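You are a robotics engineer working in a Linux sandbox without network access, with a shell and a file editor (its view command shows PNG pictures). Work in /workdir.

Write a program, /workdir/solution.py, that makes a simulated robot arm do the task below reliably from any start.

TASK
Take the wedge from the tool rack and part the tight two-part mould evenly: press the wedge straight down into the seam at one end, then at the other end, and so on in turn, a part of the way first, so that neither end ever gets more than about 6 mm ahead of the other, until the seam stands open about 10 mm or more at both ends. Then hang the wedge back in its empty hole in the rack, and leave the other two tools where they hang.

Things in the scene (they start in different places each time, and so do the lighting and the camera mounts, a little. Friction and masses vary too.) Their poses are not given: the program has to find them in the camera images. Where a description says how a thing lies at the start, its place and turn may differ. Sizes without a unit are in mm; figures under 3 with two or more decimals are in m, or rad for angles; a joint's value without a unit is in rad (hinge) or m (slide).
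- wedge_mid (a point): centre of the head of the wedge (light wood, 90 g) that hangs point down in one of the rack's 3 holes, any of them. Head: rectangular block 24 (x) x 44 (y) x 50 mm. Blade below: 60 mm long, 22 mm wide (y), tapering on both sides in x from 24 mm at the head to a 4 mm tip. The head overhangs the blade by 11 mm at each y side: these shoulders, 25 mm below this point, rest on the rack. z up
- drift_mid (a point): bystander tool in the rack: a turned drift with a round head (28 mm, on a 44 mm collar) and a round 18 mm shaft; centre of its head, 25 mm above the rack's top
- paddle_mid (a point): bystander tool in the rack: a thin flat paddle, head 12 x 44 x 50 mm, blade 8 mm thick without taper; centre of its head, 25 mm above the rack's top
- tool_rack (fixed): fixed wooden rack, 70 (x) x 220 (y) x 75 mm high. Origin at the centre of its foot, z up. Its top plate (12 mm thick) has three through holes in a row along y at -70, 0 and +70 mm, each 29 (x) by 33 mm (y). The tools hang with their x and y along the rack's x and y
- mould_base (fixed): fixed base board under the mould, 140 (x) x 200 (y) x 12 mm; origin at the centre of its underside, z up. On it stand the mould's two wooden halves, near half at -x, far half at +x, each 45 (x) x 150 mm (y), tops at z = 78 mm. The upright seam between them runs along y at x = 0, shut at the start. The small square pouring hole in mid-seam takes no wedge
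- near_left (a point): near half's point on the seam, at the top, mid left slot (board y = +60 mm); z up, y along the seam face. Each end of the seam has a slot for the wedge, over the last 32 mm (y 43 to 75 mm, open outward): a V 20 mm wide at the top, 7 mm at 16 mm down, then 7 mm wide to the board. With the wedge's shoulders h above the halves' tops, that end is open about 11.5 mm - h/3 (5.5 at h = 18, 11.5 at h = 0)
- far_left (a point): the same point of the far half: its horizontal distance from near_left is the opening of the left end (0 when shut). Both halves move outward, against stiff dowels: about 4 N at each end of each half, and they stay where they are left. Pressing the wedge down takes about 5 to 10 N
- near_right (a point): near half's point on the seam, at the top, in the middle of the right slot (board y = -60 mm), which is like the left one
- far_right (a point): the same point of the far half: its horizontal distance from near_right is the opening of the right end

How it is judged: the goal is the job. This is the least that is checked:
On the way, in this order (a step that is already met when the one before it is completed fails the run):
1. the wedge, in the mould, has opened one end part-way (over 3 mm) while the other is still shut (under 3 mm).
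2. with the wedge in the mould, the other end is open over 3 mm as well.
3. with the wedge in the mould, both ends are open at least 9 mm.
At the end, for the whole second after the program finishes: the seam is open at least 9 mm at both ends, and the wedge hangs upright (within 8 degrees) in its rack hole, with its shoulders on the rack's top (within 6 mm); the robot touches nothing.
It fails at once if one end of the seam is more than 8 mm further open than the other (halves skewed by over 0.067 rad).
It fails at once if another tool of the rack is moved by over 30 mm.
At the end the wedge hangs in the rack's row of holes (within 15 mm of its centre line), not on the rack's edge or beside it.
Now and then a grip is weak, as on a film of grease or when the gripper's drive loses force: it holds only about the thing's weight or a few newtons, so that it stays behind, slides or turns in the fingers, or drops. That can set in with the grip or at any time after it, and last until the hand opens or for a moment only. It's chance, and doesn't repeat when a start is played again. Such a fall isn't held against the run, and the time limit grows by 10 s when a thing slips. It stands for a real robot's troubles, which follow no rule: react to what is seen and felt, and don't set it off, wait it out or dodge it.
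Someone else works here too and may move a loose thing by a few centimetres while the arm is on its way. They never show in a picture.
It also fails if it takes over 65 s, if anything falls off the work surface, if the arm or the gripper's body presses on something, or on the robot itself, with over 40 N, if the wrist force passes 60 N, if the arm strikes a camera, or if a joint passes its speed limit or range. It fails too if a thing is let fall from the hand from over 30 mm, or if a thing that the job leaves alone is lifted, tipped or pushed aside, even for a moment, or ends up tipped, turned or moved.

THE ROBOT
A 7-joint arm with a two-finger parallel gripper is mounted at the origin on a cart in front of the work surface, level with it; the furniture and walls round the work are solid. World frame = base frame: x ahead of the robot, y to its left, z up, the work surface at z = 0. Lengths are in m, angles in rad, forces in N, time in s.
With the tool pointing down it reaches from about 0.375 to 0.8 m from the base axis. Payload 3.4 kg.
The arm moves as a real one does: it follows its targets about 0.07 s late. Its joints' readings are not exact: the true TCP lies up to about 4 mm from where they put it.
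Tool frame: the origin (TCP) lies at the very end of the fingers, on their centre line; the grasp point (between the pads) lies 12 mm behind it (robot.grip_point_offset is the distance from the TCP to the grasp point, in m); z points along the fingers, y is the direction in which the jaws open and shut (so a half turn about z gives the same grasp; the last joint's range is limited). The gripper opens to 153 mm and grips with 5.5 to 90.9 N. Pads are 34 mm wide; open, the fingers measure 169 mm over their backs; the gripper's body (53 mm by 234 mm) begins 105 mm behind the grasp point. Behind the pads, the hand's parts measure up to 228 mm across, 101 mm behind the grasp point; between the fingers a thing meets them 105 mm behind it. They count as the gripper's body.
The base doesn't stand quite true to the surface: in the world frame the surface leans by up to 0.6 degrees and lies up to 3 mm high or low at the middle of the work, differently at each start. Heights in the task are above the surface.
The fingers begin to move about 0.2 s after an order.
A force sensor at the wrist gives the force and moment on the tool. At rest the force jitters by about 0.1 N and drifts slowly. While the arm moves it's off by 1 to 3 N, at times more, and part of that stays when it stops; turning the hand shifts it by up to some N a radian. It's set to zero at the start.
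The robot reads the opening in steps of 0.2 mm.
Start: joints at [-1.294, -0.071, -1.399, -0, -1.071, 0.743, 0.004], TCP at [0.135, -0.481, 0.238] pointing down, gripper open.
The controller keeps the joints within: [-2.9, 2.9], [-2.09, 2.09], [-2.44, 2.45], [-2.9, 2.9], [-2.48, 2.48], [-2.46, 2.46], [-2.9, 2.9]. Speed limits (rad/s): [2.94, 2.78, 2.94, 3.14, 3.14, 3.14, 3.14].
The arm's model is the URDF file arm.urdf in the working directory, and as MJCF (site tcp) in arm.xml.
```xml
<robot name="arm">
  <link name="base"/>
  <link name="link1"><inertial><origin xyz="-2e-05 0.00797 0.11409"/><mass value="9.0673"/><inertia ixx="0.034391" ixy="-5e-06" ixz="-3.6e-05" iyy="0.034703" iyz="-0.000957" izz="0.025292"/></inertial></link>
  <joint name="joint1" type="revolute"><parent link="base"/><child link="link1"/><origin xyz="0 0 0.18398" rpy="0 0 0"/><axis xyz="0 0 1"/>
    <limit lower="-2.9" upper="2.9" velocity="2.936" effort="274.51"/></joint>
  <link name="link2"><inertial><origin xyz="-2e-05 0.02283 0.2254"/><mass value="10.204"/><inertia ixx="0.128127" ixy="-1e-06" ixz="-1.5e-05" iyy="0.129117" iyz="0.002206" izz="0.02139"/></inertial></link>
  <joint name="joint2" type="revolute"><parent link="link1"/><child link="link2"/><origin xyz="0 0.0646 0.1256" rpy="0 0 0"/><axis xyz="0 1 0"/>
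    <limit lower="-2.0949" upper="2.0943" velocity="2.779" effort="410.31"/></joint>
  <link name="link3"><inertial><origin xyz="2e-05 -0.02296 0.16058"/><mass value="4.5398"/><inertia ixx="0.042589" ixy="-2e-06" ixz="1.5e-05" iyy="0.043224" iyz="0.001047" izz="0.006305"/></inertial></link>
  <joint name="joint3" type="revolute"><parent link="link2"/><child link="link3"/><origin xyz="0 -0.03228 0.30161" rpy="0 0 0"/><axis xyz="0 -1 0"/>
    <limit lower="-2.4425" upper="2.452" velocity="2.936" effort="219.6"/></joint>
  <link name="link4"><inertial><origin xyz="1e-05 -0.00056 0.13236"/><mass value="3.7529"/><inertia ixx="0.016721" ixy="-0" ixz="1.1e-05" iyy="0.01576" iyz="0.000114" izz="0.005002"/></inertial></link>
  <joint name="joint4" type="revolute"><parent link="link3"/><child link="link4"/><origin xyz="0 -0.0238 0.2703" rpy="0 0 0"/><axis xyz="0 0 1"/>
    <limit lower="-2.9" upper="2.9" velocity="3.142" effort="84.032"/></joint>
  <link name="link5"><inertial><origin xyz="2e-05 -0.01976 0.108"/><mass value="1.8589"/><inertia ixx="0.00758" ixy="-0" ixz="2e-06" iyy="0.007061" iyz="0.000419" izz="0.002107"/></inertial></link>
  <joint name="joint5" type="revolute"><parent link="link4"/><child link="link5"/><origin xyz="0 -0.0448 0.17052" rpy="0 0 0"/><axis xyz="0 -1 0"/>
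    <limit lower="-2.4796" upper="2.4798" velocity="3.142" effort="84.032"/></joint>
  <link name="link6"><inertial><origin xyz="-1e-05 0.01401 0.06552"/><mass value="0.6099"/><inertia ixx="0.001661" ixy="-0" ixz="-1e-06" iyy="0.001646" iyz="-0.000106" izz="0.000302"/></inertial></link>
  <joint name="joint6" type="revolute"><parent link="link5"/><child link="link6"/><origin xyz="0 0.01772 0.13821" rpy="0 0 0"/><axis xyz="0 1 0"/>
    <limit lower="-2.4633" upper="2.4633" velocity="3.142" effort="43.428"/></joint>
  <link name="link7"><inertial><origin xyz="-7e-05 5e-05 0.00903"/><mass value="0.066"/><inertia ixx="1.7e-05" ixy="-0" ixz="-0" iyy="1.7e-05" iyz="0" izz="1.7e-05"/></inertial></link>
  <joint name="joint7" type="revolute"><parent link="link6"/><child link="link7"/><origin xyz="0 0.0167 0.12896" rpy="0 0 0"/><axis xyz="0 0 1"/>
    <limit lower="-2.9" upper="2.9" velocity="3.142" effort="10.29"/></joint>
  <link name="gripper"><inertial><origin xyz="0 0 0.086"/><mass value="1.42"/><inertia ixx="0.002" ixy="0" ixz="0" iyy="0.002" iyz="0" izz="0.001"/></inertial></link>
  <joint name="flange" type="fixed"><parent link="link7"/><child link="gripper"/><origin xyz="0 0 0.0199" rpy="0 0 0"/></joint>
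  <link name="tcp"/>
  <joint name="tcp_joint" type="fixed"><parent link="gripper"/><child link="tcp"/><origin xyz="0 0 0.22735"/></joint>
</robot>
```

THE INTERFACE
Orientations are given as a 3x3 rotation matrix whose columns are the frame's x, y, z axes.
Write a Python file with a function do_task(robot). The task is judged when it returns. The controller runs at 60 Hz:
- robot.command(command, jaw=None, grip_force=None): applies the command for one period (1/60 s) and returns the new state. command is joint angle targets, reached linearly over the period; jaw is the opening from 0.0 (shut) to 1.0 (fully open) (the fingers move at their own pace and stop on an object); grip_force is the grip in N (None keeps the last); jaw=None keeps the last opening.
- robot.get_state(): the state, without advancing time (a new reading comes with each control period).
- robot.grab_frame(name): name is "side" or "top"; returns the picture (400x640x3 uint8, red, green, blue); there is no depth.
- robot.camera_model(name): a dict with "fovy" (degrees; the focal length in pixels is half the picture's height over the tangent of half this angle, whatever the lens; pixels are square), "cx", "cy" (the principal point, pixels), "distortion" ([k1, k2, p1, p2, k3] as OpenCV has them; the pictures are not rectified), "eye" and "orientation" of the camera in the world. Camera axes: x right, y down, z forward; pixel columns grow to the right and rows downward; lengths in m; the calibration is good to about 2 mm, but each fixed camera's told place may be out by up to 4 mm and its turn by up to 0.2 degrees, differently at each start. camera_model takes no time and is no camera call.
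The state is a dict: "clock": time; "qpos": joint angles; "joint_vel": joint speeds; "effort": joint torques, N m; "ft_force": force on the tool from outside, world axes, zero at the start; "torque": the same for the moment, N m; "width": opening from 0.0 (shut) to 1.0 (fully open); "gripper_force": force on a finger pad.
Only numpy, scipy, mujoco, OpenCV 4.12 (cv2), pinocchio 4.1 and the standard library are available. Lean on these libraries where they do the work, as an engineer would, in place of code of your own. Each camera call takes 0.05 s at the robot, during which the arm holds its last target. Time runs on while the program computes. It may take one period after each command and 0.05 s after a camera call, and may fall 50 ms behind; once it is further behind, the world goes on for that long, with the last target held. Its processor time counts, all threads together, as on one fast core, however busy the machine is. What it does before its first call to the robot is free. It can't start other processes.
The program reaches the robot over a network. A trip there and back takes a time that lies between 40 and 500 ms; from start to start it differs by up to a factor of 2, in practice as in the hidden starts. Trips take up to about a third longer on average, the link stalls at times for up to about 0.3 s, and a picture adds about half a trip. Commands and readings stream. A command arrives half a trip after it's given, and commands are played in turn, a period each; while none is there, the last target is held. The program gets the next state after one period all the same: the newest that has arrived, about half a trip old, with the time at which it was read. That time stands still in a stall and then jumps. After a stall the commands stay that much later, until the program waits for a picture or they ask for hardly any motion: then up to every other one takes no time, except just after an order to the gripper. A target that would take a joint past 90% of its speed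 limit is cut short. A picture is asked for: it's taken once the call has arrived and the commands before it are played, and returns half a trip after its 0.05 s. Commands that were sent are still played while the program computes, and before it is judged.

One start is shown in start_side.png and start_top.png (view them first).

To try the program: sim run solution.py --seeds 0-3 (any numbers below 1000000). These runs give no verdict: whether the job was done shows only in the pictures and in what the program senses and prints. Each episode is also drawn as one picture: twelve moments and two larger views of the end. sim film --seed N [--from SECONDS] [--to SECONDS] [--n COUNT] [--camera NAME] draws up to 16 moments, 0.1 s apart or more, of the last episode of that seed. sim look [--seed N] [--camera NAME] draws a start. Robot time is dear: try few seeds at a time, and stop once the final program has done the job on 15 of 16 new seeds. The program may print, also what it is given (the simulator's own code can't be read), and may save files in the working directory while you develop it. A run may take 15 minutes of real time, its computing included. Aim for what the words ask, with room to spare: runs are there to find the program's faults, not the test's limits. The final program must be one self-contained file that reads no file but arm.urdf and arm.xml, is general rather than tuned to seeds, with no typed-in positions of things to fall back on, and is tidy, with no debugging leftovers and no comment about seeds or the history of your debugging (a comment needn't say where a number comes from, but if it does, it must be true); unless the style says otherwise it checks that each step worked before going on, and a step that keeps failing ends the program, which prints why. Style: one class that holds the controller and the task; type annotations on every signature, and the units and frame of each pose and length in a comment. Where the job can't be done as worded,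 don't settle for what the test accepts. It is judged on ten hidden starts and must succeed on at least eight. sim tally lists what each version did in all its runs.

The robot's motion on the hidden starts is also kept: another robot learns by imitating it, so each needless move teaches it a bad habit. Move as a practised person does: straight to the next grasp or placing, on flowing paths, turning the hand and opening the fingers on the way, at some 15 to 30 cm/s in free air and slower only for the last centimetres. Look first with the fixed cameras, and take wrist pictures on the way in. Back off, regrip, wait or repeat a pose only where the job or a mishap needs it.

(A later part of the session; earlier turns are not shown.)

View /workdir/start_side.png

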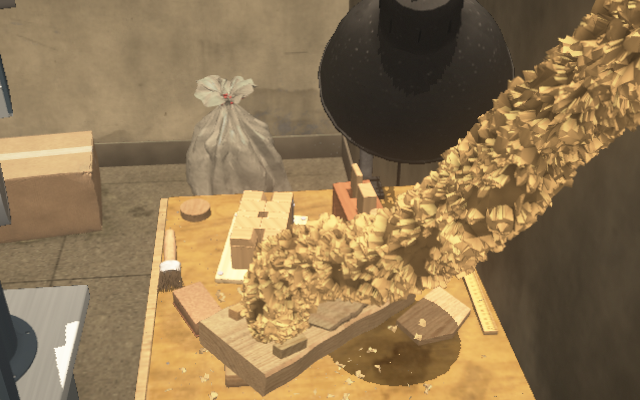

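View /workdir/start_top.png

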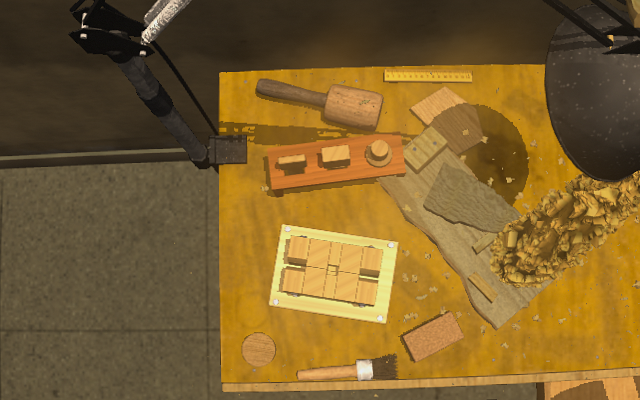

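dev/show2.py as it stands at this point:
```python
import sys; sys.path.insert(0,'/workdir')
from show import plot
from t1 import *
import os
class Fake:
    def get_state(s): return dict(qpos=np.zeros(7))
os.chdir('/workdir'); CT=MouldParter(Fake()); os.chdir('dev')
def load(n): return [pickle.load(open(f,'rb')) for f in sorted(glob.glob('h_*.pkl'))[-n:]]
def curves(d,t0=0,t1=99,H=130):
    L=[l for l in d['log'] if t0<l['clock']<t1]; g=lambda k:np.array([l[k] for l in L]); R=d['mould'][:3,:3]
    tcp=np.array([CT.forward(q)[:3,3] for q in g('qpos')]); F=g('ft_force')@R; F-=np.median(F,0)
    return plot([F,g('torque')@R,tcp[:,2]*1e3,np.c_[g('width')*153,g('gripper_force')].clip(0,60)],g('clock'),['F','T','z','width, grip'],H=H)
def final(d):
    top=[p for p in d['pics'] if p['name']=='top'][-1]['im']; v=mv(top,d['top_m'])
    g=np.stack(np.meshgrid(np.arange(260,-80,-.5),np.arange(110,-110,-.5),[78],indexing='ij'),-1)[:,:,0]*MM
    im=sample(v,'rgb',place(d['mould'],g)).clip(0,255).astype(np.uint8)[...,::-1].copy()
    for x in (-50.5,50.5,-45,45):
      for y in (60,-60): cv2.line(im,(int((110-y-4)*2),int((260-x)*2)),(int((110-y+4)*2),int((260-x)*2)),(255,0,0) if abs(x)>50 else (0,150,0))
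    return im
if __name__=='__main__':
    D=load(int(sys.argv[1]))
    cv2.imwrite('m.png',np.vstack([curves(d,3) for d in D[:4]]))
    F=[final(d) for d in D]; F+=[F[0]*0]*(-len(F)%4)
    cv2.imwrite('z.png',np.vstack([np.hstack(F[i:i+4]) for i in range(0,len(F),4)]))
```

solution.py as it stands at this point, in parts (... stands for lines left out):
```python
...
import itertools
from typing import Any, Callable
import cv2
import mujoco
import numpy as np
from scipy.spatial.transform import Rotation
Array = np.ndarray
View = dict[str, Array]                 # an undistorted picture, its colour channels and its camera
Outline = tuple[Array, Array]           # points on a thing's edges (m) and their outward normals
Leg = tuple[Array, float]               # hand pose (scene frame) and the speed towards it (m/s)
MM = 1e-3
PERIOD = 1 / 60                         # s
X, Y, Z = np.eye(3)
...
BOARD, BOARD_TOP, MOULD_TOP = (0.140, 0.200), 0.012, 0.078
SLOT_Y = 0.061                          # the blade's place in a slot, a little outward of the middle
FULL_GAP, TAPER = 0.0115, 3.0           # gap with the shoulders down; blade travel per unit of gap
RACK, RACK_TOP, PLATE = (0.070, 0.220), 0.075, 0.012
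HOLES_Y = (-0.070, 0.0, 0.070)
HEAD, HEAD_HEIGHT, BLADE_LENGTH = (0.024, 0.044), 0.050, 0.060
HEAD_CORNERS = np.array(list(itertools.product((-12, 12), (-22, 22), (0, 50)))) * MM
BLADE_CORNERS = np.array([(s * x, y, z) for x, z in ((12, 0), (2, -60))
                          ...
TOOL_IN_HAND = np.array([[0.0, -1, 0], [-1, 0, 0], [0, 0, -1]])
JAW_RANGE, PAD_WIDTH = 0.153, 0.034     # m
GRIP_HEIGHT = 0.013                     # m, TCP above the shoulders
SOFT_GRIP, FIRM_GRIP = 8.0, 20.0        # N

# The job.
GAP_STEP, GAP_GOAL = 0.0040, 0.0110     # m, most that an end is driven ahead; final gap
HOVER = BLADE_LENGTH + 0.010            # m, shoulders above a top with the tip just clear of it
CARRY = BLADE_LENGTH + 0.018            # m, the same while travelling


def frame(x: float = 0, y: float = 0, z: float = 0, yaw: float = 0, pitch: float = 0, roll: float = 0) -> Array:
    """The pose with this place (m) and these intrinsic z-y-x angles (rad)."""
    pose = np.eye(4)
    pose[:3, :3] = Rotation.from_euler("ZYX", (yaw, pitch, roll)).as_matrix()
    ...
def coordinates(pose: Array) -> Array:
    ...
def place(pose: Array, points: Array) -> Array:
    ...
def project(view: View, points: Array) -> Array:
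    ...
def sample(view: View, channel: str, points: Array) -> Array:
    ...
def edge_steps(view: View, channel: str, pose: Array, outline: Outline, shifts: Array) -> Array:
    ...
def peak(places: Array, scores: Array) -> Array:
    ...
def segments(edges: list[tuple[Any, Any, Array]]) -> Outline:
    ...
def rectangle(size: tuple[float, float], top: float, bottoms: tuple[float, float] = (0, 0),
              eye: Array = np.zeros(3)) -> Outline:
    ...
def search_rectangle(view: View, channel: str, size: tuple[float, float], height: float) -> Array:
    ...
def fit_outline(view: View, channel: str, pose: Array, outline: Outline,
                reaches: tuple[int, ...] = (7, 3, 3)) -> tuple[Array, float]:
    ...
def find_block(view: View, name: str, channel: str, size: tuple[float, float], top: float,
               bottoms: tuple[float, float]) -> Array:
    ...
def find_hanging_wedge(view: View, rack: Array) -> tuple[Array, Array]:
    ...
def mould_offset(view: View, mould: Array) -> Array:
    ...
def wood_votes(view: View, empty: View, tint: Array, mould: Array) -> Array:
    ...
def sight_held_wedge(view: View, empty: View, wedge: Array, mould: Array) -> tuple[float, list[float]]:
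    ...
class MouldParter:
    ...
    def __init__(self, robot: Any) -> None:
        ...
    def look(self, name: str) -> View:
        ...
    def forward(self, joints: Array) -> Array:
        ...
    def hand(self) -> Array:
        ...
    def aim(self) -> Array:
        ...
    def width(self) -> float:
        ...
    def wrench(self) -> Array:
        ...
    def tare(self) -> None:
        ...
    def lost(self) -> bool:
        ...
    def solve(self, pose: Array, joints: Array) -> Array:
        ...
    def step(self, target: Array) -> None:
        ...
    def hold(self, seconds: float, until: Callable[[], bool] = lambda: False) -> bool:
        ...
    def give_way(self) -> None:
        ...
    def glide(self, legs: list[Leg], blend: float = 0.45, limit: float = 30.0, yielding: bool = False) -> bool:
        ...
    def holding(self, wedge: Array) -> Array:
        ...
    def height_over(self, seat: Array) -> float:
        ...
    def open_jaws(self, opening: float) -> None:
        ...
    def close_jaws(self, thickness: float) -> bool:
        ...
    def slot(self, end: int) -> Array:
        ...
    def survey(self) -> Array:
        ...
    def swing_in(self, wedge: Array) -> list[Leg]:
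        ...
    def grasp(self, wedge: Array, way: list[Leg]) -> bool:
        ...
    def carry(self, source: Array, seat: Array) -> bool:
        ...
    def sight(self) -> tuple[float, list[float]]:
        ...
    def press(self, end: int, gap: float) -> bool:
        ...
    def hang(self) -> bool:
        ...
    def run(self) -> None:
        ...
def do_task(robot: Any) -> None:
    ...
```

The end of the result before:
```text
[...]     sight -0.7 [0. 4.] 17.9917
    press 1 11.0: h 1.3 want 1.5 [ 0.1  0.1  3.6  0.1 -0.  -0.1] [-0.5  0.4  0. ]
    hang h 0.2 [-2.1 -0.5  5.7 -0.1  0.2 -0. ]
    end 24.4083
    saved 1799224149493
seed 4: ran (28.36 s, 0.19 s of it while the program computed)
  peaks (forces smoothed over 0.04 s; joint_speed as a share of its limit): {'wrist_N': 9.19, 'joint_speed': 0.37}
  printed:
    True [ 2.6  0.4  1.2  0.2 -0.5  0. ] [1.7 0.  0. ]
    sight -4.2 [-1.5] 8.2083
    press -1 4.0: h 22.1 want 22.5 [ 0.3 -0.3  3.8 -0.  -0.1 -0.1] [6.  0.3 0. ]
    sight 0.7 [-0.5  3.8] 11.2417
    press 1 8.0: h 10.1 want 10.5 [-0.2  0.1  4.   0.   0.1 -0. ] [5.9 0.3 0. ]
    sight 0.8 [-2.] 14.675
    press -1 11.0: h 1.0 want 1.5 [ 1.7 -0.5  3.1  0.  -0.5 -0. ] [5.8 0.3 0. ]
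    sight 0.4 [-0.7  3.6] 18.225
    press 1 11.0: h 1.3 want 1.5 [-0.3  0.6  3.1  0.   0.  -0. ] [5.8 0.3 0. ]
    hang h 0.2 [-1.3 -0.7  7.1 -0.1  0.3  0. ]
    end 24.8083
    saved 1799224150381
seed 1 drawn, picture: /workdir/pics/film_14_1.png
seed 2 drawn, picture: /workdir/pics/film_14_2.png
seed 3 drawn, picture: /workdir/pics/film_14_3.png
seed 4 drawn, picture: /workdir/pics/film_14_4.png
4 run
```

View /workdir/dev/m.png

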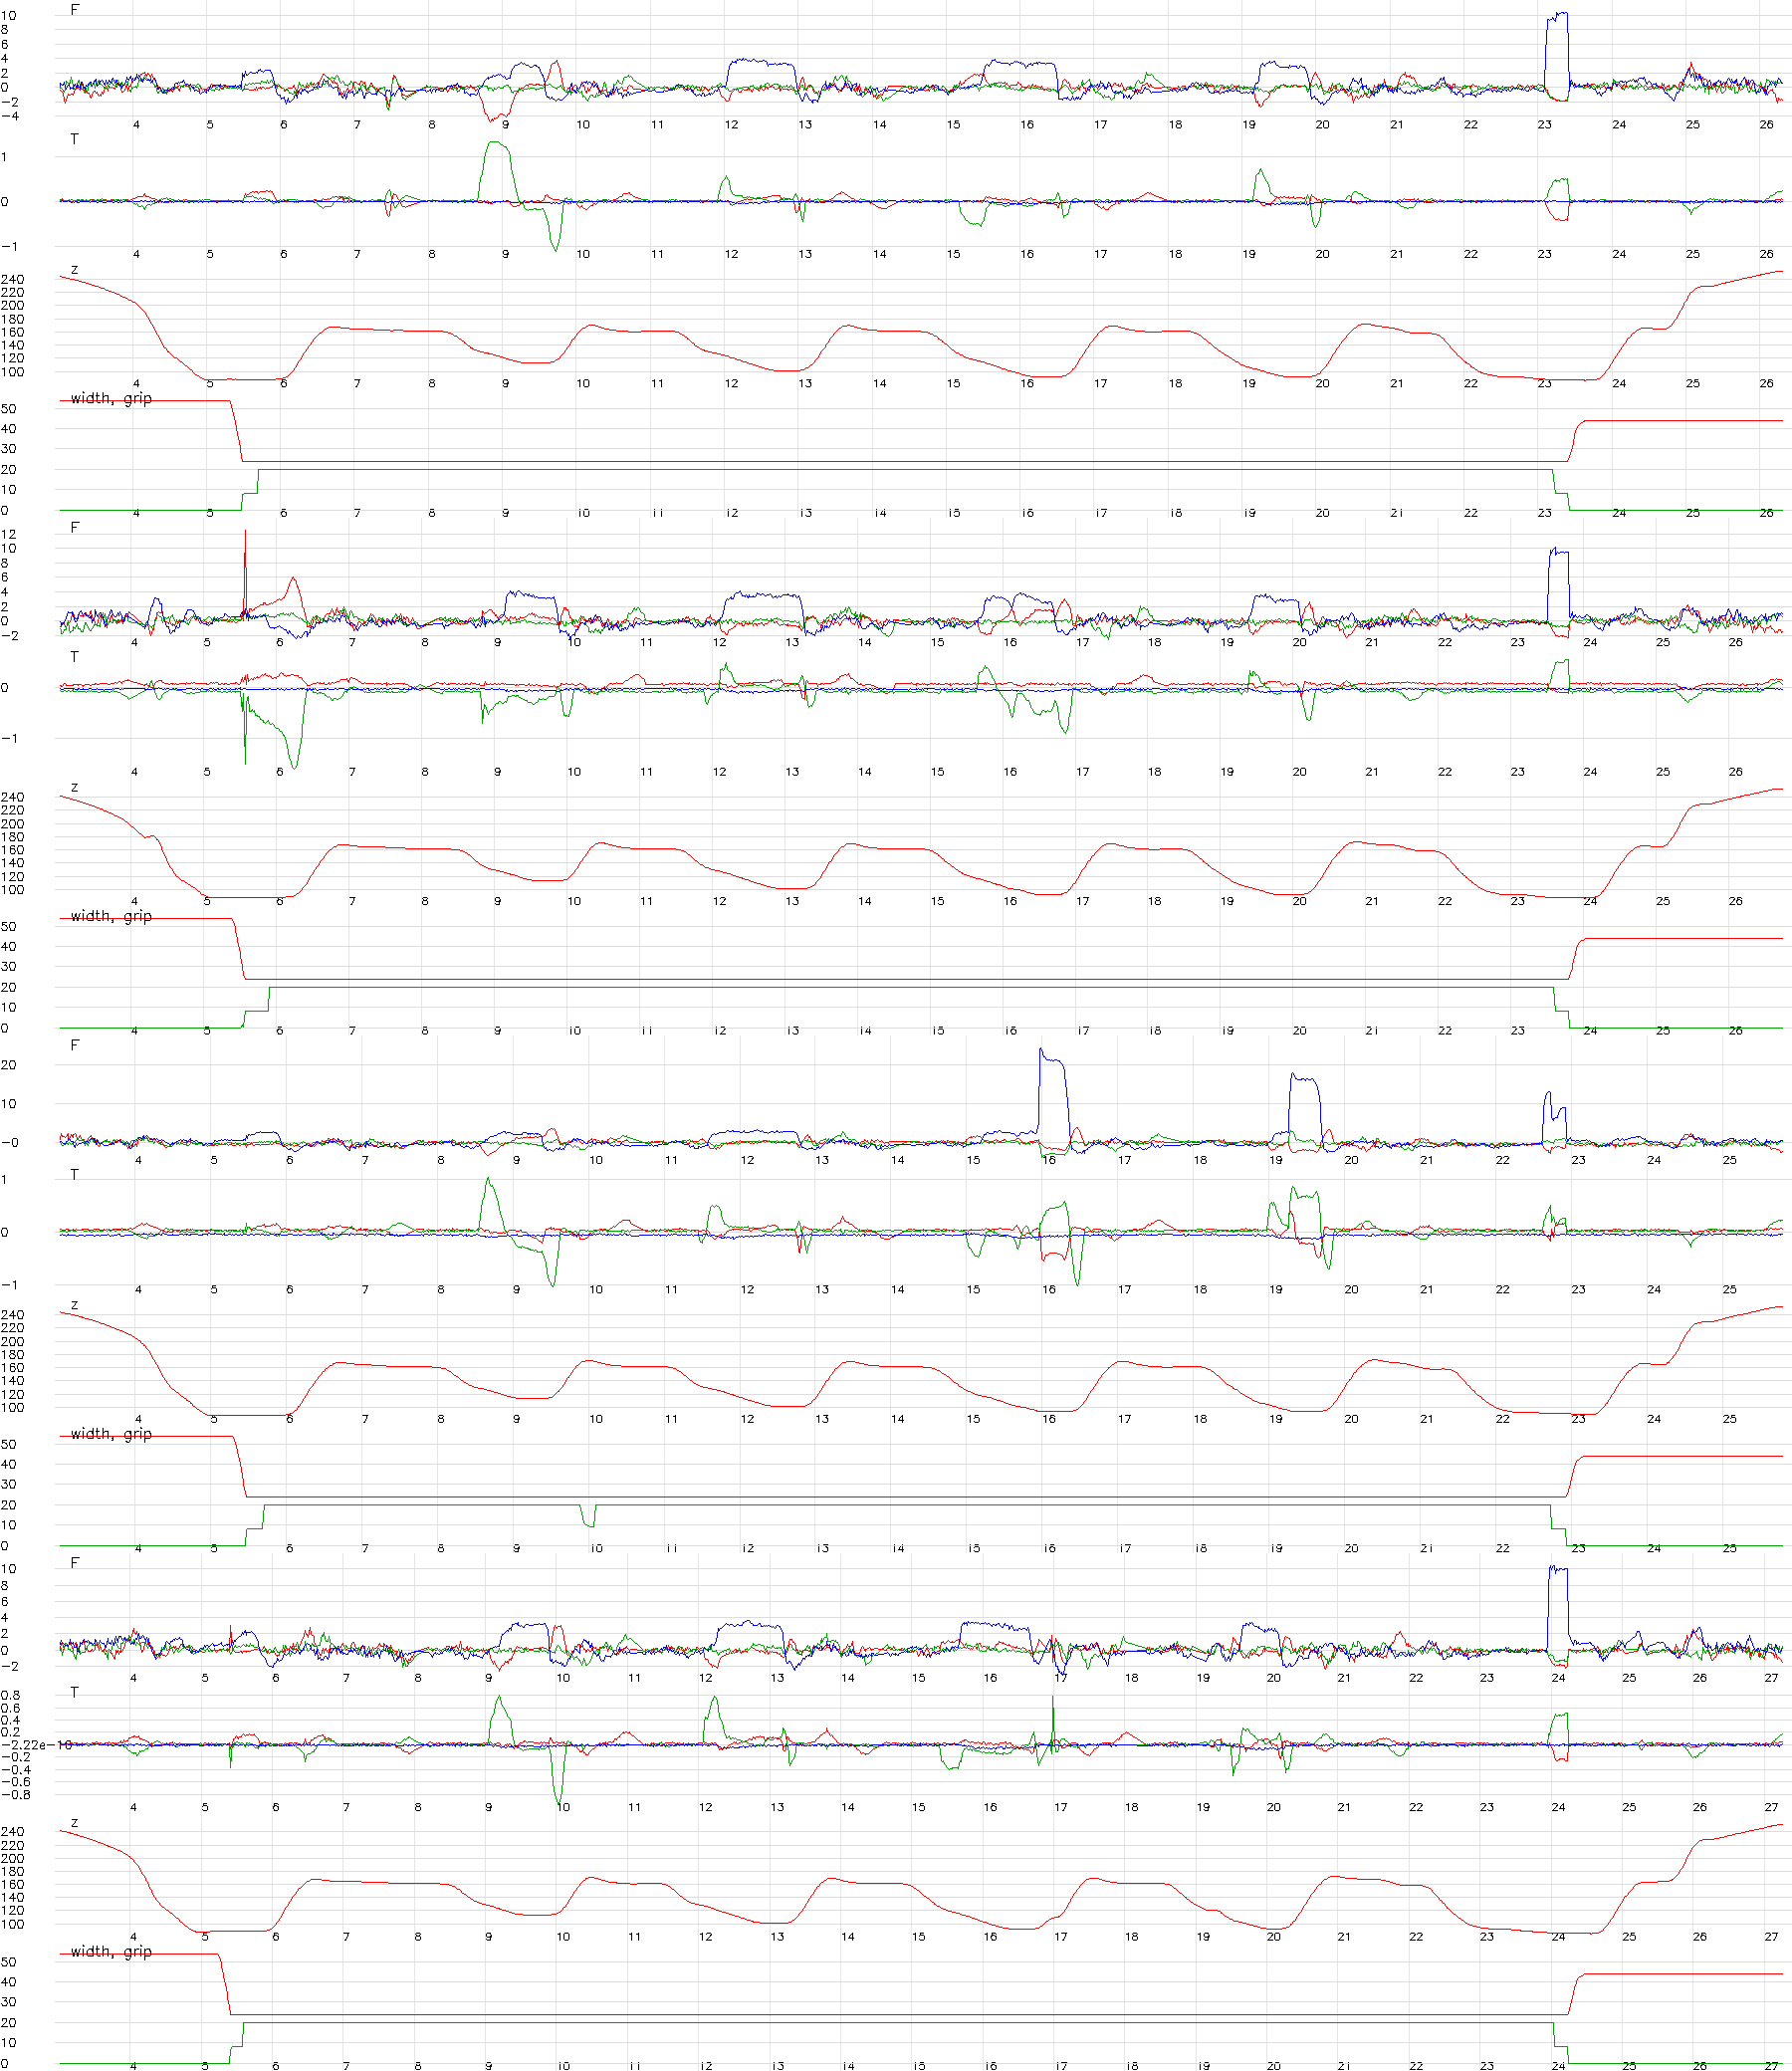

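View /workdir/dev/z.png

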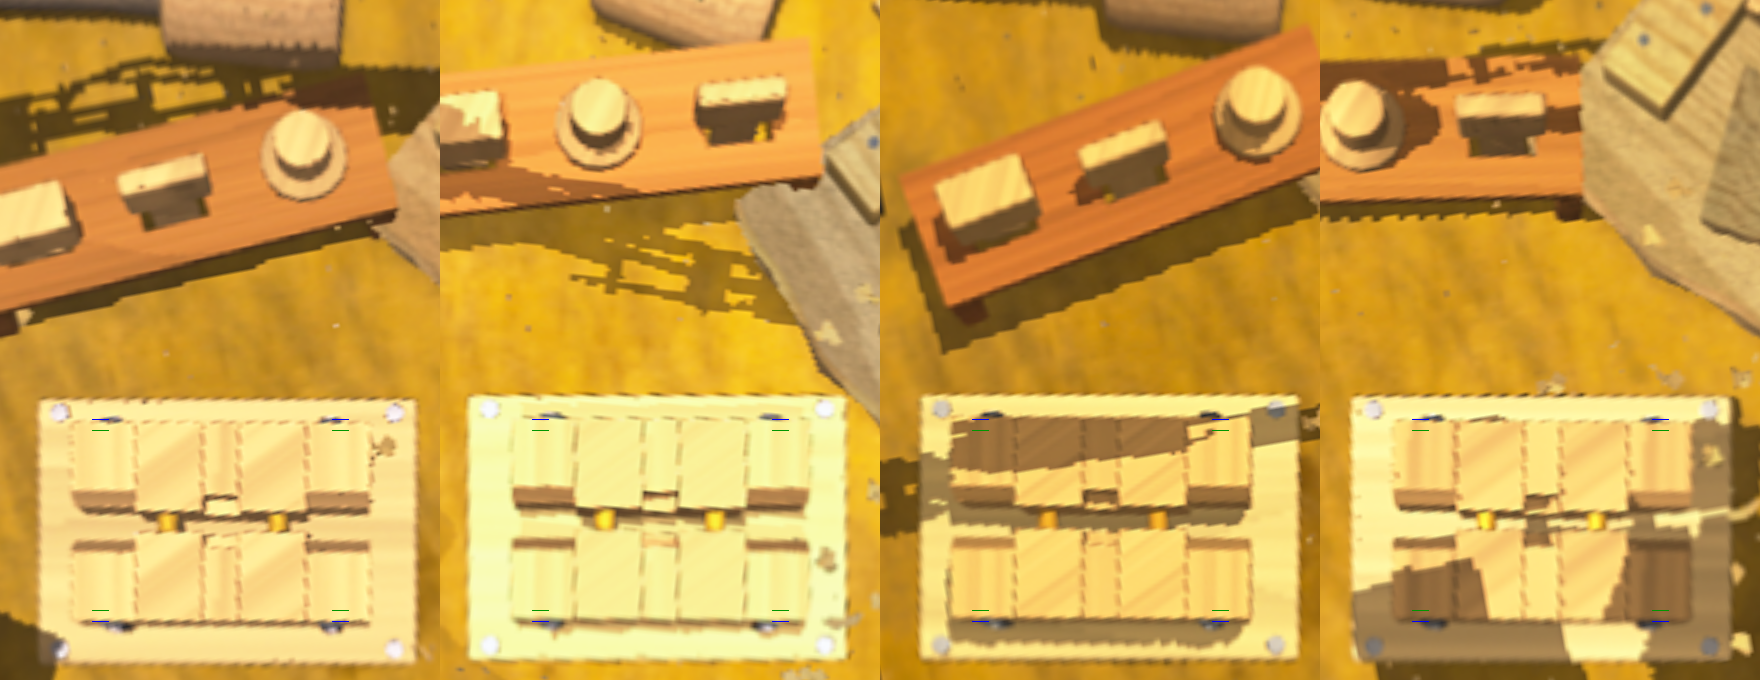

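```bash
cd /workdir; cat > dev/drop_tail.py <<'E'

def setup(tap):
    # release the wedge at a point of the job picked from the camera pose (stands in for the seed)
    rng=np.random.default_rng(int(tap.camera_model('top')['eye'][0]*1e7))
    n=int(rng.choice([0,0,1,2,4,4])); frac=rng.uniform(.05,.75); st=dict(k=-1,on=False)
    c=tap.ctl; carry=c.carry
    def carry2(a,b):
        st['k']+=1; st['a'],st['b']=a[:2,3],b[:2,3]; st['in']=True
        try: return carry(a,b)
        finally: st['in']=False
    c.carry=carry2
    def hook(s,jaw,g):
        if st['k']==n and st['in'] and not st['on']:
            p=c.aim()[:2,3]; u=np.linalg.norm(p-st['a'])/np.linalg.norm(st['b']-st['a'])
            if u>frac-.25 and c.aim()[2,3]>.12: st['on']=True; st['t']=0; print('release in carry',n,round(frac,2))
        if st['on'] and st['t']<22: st['t']+=1; return .026/.153,g
        return jaw,g
    tap.hook=hook
E
sed -i 's/^CARRY = BLADE_LENGTH + 0.018/CARRY = BLADE_LENGTH + 0.030/' solution.py
cat solution.py dev/harness_tail.py dev/drop_tail.py > dev/h.py; sim run dev/h.py --seeds 10-17 | grep -v 'sight\|press\|True'; cd dev; cat > show3.py <<'E'
from show2 import *
D=load(int(sys.argv[1])); ims=[]
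for d in D:
    t=[p for p in d['pics'] if p['name']=='top'][-1]['im']; s=d['pics'][-1]['im']
    ims.append(cv2.resize(np.vstack([t[120:370,210:450],s[140:290,190:430]])[...,::-1],None,fx=1.9,fy=1.9,interpolation=cv2.INTER_CUBIC))
ims+=[ims[0]*0]*(-len(ims)%4)
cv2.imwrite('z.png',np.vstack([np.hstack(ims[i:i+4]) for i in range(0,len(ims),4)]))
E
python show3.py 8
```

View /workdir/dev/z.png

```text
seed 10: ran (11.31 s, 0.22 s of it while the program computed)
  peaks (forces smoothed over 0.04 s; joint_speed as a share of its limit): {'wrist_N': 4.46, 'joint_speed': 0.37}
  printed:
    release in carry 0 0.47
    Stopped lost in carry
    end 7.8083
    saved 1799224328853
seed 11: ran (9.46 s, 0.22 s of it while the program computed)
  peaks (forces smoothed over 0.04 s; joint_speed as a share of its limit): {'wrist_N': 5.33, 'joint_speed': 0.36}
  printed:
    Stopped lost in carry
    end 5.725
    saved 1799224334834
seed 12: ran (10.24 s, 0.2 s of it while the program computed)
  peaks (forces smoothed over 0.04 s; joint_speed as a share of its limit): {'wrist_N': 5.35, 'joint_speed': 0.37}
  printed:
    release in carry 0 0.05
    Stopped lost in carry
    end 6.8333
    saved 1799224329002
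seed 13: ran (16.49 s, 0.19 s of it while the program computed)
  peaks (forces smoothed over 0.04 s; joint_speed as a share of its limit): {'wrist_N': 4.0, 'joint_speed': 0.37}
  printed:
    release in carry 2 0.15
    Stopped lost in carry
    end 13.3167
    saved 1799224334358
seed 14: ran (13.52 s, 0.21 s of it while the program computed)
  peaks (forces smoothed over 0.04 s; joint_speed as a share of its limit): {'wrist_N': 3.83, 'joint_speed': 0.37}
  printed:
    release in carry 1 0.24
    Stopped lost in carry
    end 10.2083
    saved 1799224339742
seed 15: ran (10.37 s, 0.2 s of it while the program computed)
  peaks (forces smoothed over 0.04 s; joint_speed as a share of its limit): {'wrist_N': 3.52, 'joint_speed': 0.37}
  printed:
    release in carry 0 0.21
    Stopped lost in carry
    end 6.8417
    saved 1799224339359
seed 16: ran (25.36 s, 0.21 s of it while the program computed)
  peaks (forces smoothed over 0.04 s; joint_speed as a share of its limit): {'wrist_N': 16.31, 'joint_speed': 0.37}
  printed:
    release in carry 4 0.67
    Stopped hang failed
    end 21.45
    saved 1799224351696
seed 17: ran (17.18 s, 0.19 s of it while the program computed)
  peaks (forces smoothed over 0.04 s; joint_speed as a share of its limit): {'wrist_N': 5.73, 'joint_speed': 0.36}
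  printed:
    release in carry 2 0.2
    Stopped lost in carry
    end 14.05
    saved 1799224346550
seed 10 drawn, picture: /workdir/pics/film_22_10.png
seed 11 drawn, picture: /workdir/pics/film_22_11.png
seed 12 drawn, picture: /workdir/pics/film_22_12.png
seed 13 drawn, picture: /workdir/pics/film_22_13.png
seed 14 drawn, picture: /workdir/pics/film_22_14.png
seed 15 drawn, picture: /workdir/pics/film_22_15.png
seed 16 drawn, picture: /workdir/pics/film_22_16.png
seed 17 drawn, picture: /workdir/pics/film_22_17.png
8 run
```

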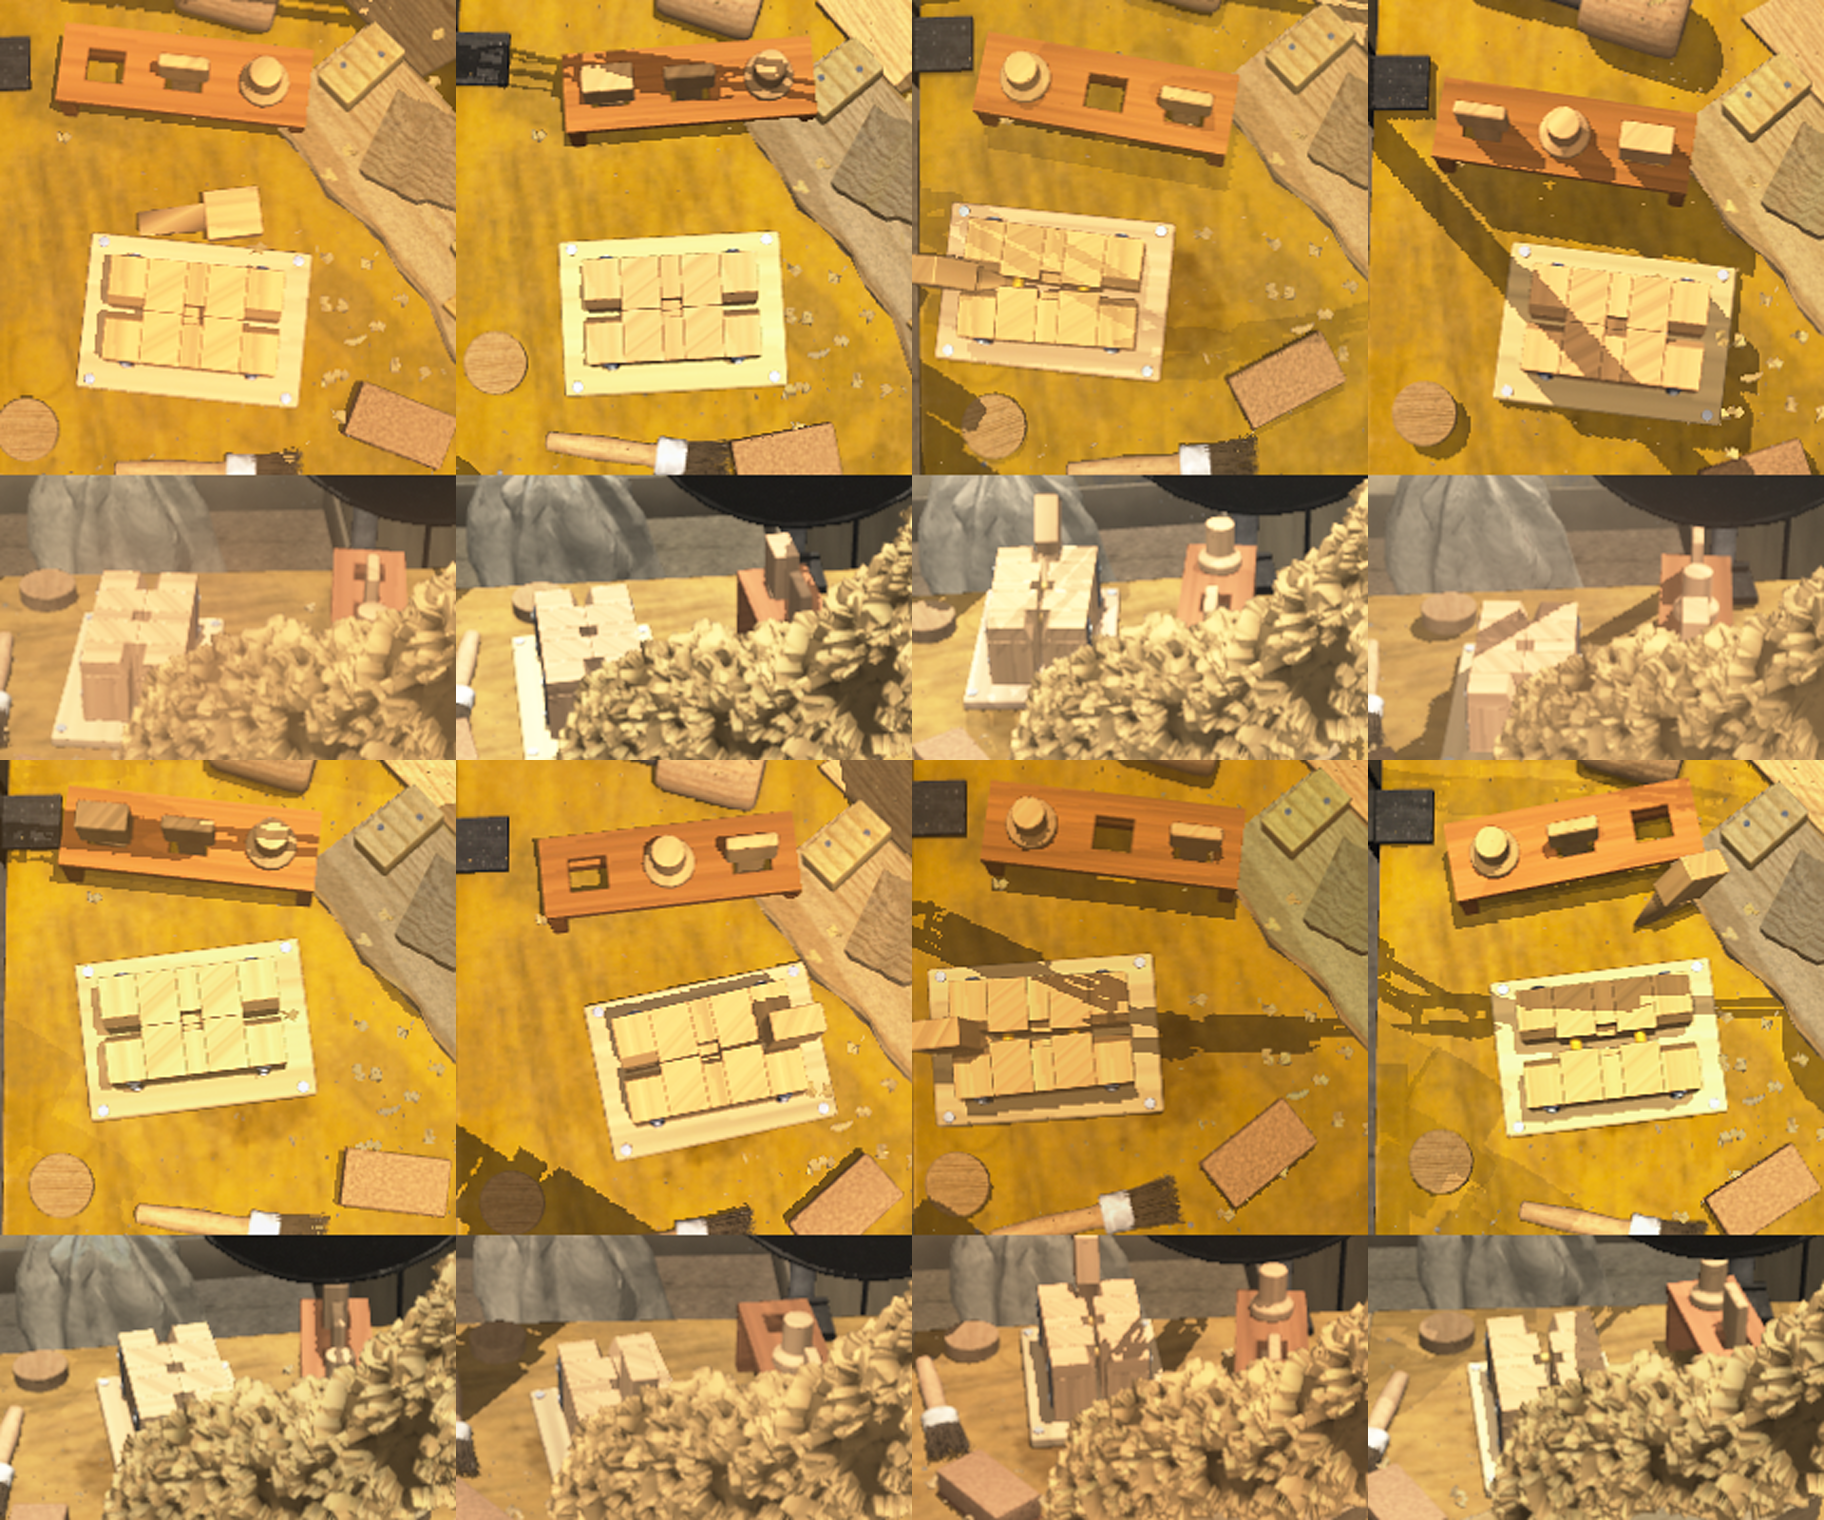

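```bash
cd /workdir/dev; python - <<'E'
from show2 import *
D=load(8)
for i,d in enumerate(D): print(i,d['log'][-1]['clock'])
ims=[curves(D[i],4,t) for i,t in((3,7),(0,9))]+[curves(D[7],18,23)]
cv2.imwrite('m.png',np.vstack(ims))
for l in D[3]['log']:
    if 5<l['clock']<5.9: print(round(l['clock'],3),round(l['width']*153,1),round(l['gripper_force'],1),l['ft_force'],l['cmd'][2].round(4))
E
```

View /workdir/dev/m.png

```text
0 9.575
1 8.6
2 14.7333
3 7.9083
4 8.575
5 11.9417
6 15.4833
7 23.675
5.008 24.0 8.0 [ 1.62  1.47 -0.98] 0.088
5.025 24.0 8.0 [ 1.74  1.54 -1.11] 0.088
5.033 24.0 8.0 [ 1.87  1.67 -0.89] 0.088
5.058 24.0 8.0 [ 1.86  1.63 -0.95] 0.088
5.067 24.0 8.0 [ 1.96  1.81 -0.99] 0.088
5.092 24.0 19.9 [ 2.22  1.48 -0.92] 0.088
5.1 24.0 19.9 [ 1.93  1.08 -0.94] 0.088
5.125 24.0 19.9 [ 2.45  1.66 -0.76] 0.088
5.142 24.0 15.0 [ 3.88  1.5  -0.45] 0.088
5.158 24.0 9.2 [ 4.1   1.21 -0.55] 0.088
5.167 24.0 8.0 [ 4.33  1.11 -0.43] 0.088
5.183 24.0 6.7 [ 3.73  1.19 -0.64] 0.088
5.2 24.0 6.2 [ 3.6   1.24 -0.38] 0.0881
5.225 24.0 5.9 [ 3.63  1.29 -0.52] 0.0882
5.242 24.0 5.8 [ 3.78  1.2  -0.51] 0.0884
5.25 24.0 5.8 [ 3.87  1.17 -0.5 ] 0.0887
5.275 24.0 5.7 [ 4.1   1.14 -0.33] 0.0891
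5.283 24.0 5.7 [ 4.16  1.23 -0.34] 0.0896
5.308 24.0 5.7 [ 4.37  1.01 -0.38] 0.0902
5.325 24.0 5.7 [ 4.39  1.22 -0.62] 0.091
5.342 24.0 5.7 [ 4.8   1.36 -0.63] 0.092
5.358 24.2 5.7 [ 4.88  1.13 -0.92] 0.0932
5.367 24.2 5.7 [ 4.86  1.24 -0.75] 0.0945
5.392 24.4 5.7 [ 4.9   1.5  -0.91] 0.096
5.408 24.4 5.7 [ 5.56  0.63 -0.95] 0.0977
5.425 24.6 5.7 [ 6.14  0.74 -0.77] 0.0996
5.442 24.6 5.7 [ 5.98  1.16 -1.08] 0.1016
5.458 24.6 5.7 [ 5.87  0.78 -1.58] 0.1037
5.475 24.6 5.7 [ 5.71  0.81 -1.28] 0.1059
5.492 24.8 5.7 [ 5.59  1.03 -1.5 ] 0.1082
5.508 24.8 5.7 [ 5.08  1.4  -1.32] 0.1106
5.525 24.8 5.7 [ 4.84  1.28 -1.23] 0.113
5.542 25.1 5.7 [ 4.06  1.68 -0.94] 0.1155
5.558 25.1 5.7 [ 3.74  1.26 -1.15] 0.118
5.575 25.1 5.7 [ 3.45  0.72 -0.89] 0.1205
5.592 24.8 5.7 [ 2.57  0.79 -0.95] 0.123
5.608 24.6 5.7 [ 2.18  1.1  -0.5 ] 0.1255
5.625 24.4 5.7 [ 2.14  1.27 -0.69] 0.128
5.642 24.4 5.7 [ 1.68  1.77 -0.94] 0.1305
5.658 24.2 5.7 [ 1.62  1.59 -1.17] 0.133
5.675 24.0 5.7 [ 1.14  1.19 -1.26] 0.1355
5.692 23.8 5.7 [ 0.71  0.81 -0.98] 0.138
5.708 20.6 0.0 [ 1.05  0.68 -0.25] 0.1405
5.725 14.6 0.0 [0.44 0.68 0.27] 0.143
5.742 10.3 0.0 [0.29 0.5  0.15] 0.143
5.758 7.3 0.0 [0.55 0.55 0.23] 0.143
5.775 5.1 0.0 [0.3  0.99 0.38] 0.1431
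5.792 3.6 0.0 [-0.17  0.94  0.24] 0.1431
5.8 3.0 0.0 [-0.1   0.55  0.67] 0.1433
5.825 1.7 0.0 [-0.27  0.7   1.77] 0.1435
5.833 1.5 0.0 [0.14 0.92 2.06] 0.1439
5.858 0.9 0.0 [1.6  1.21 3.06] 0.1444
5.875 0.6 0.0 [1.83 1.63 2.63] 0.1451
5.892 0.4 0.0 [1.71 1.51 2.26] 0.146
```

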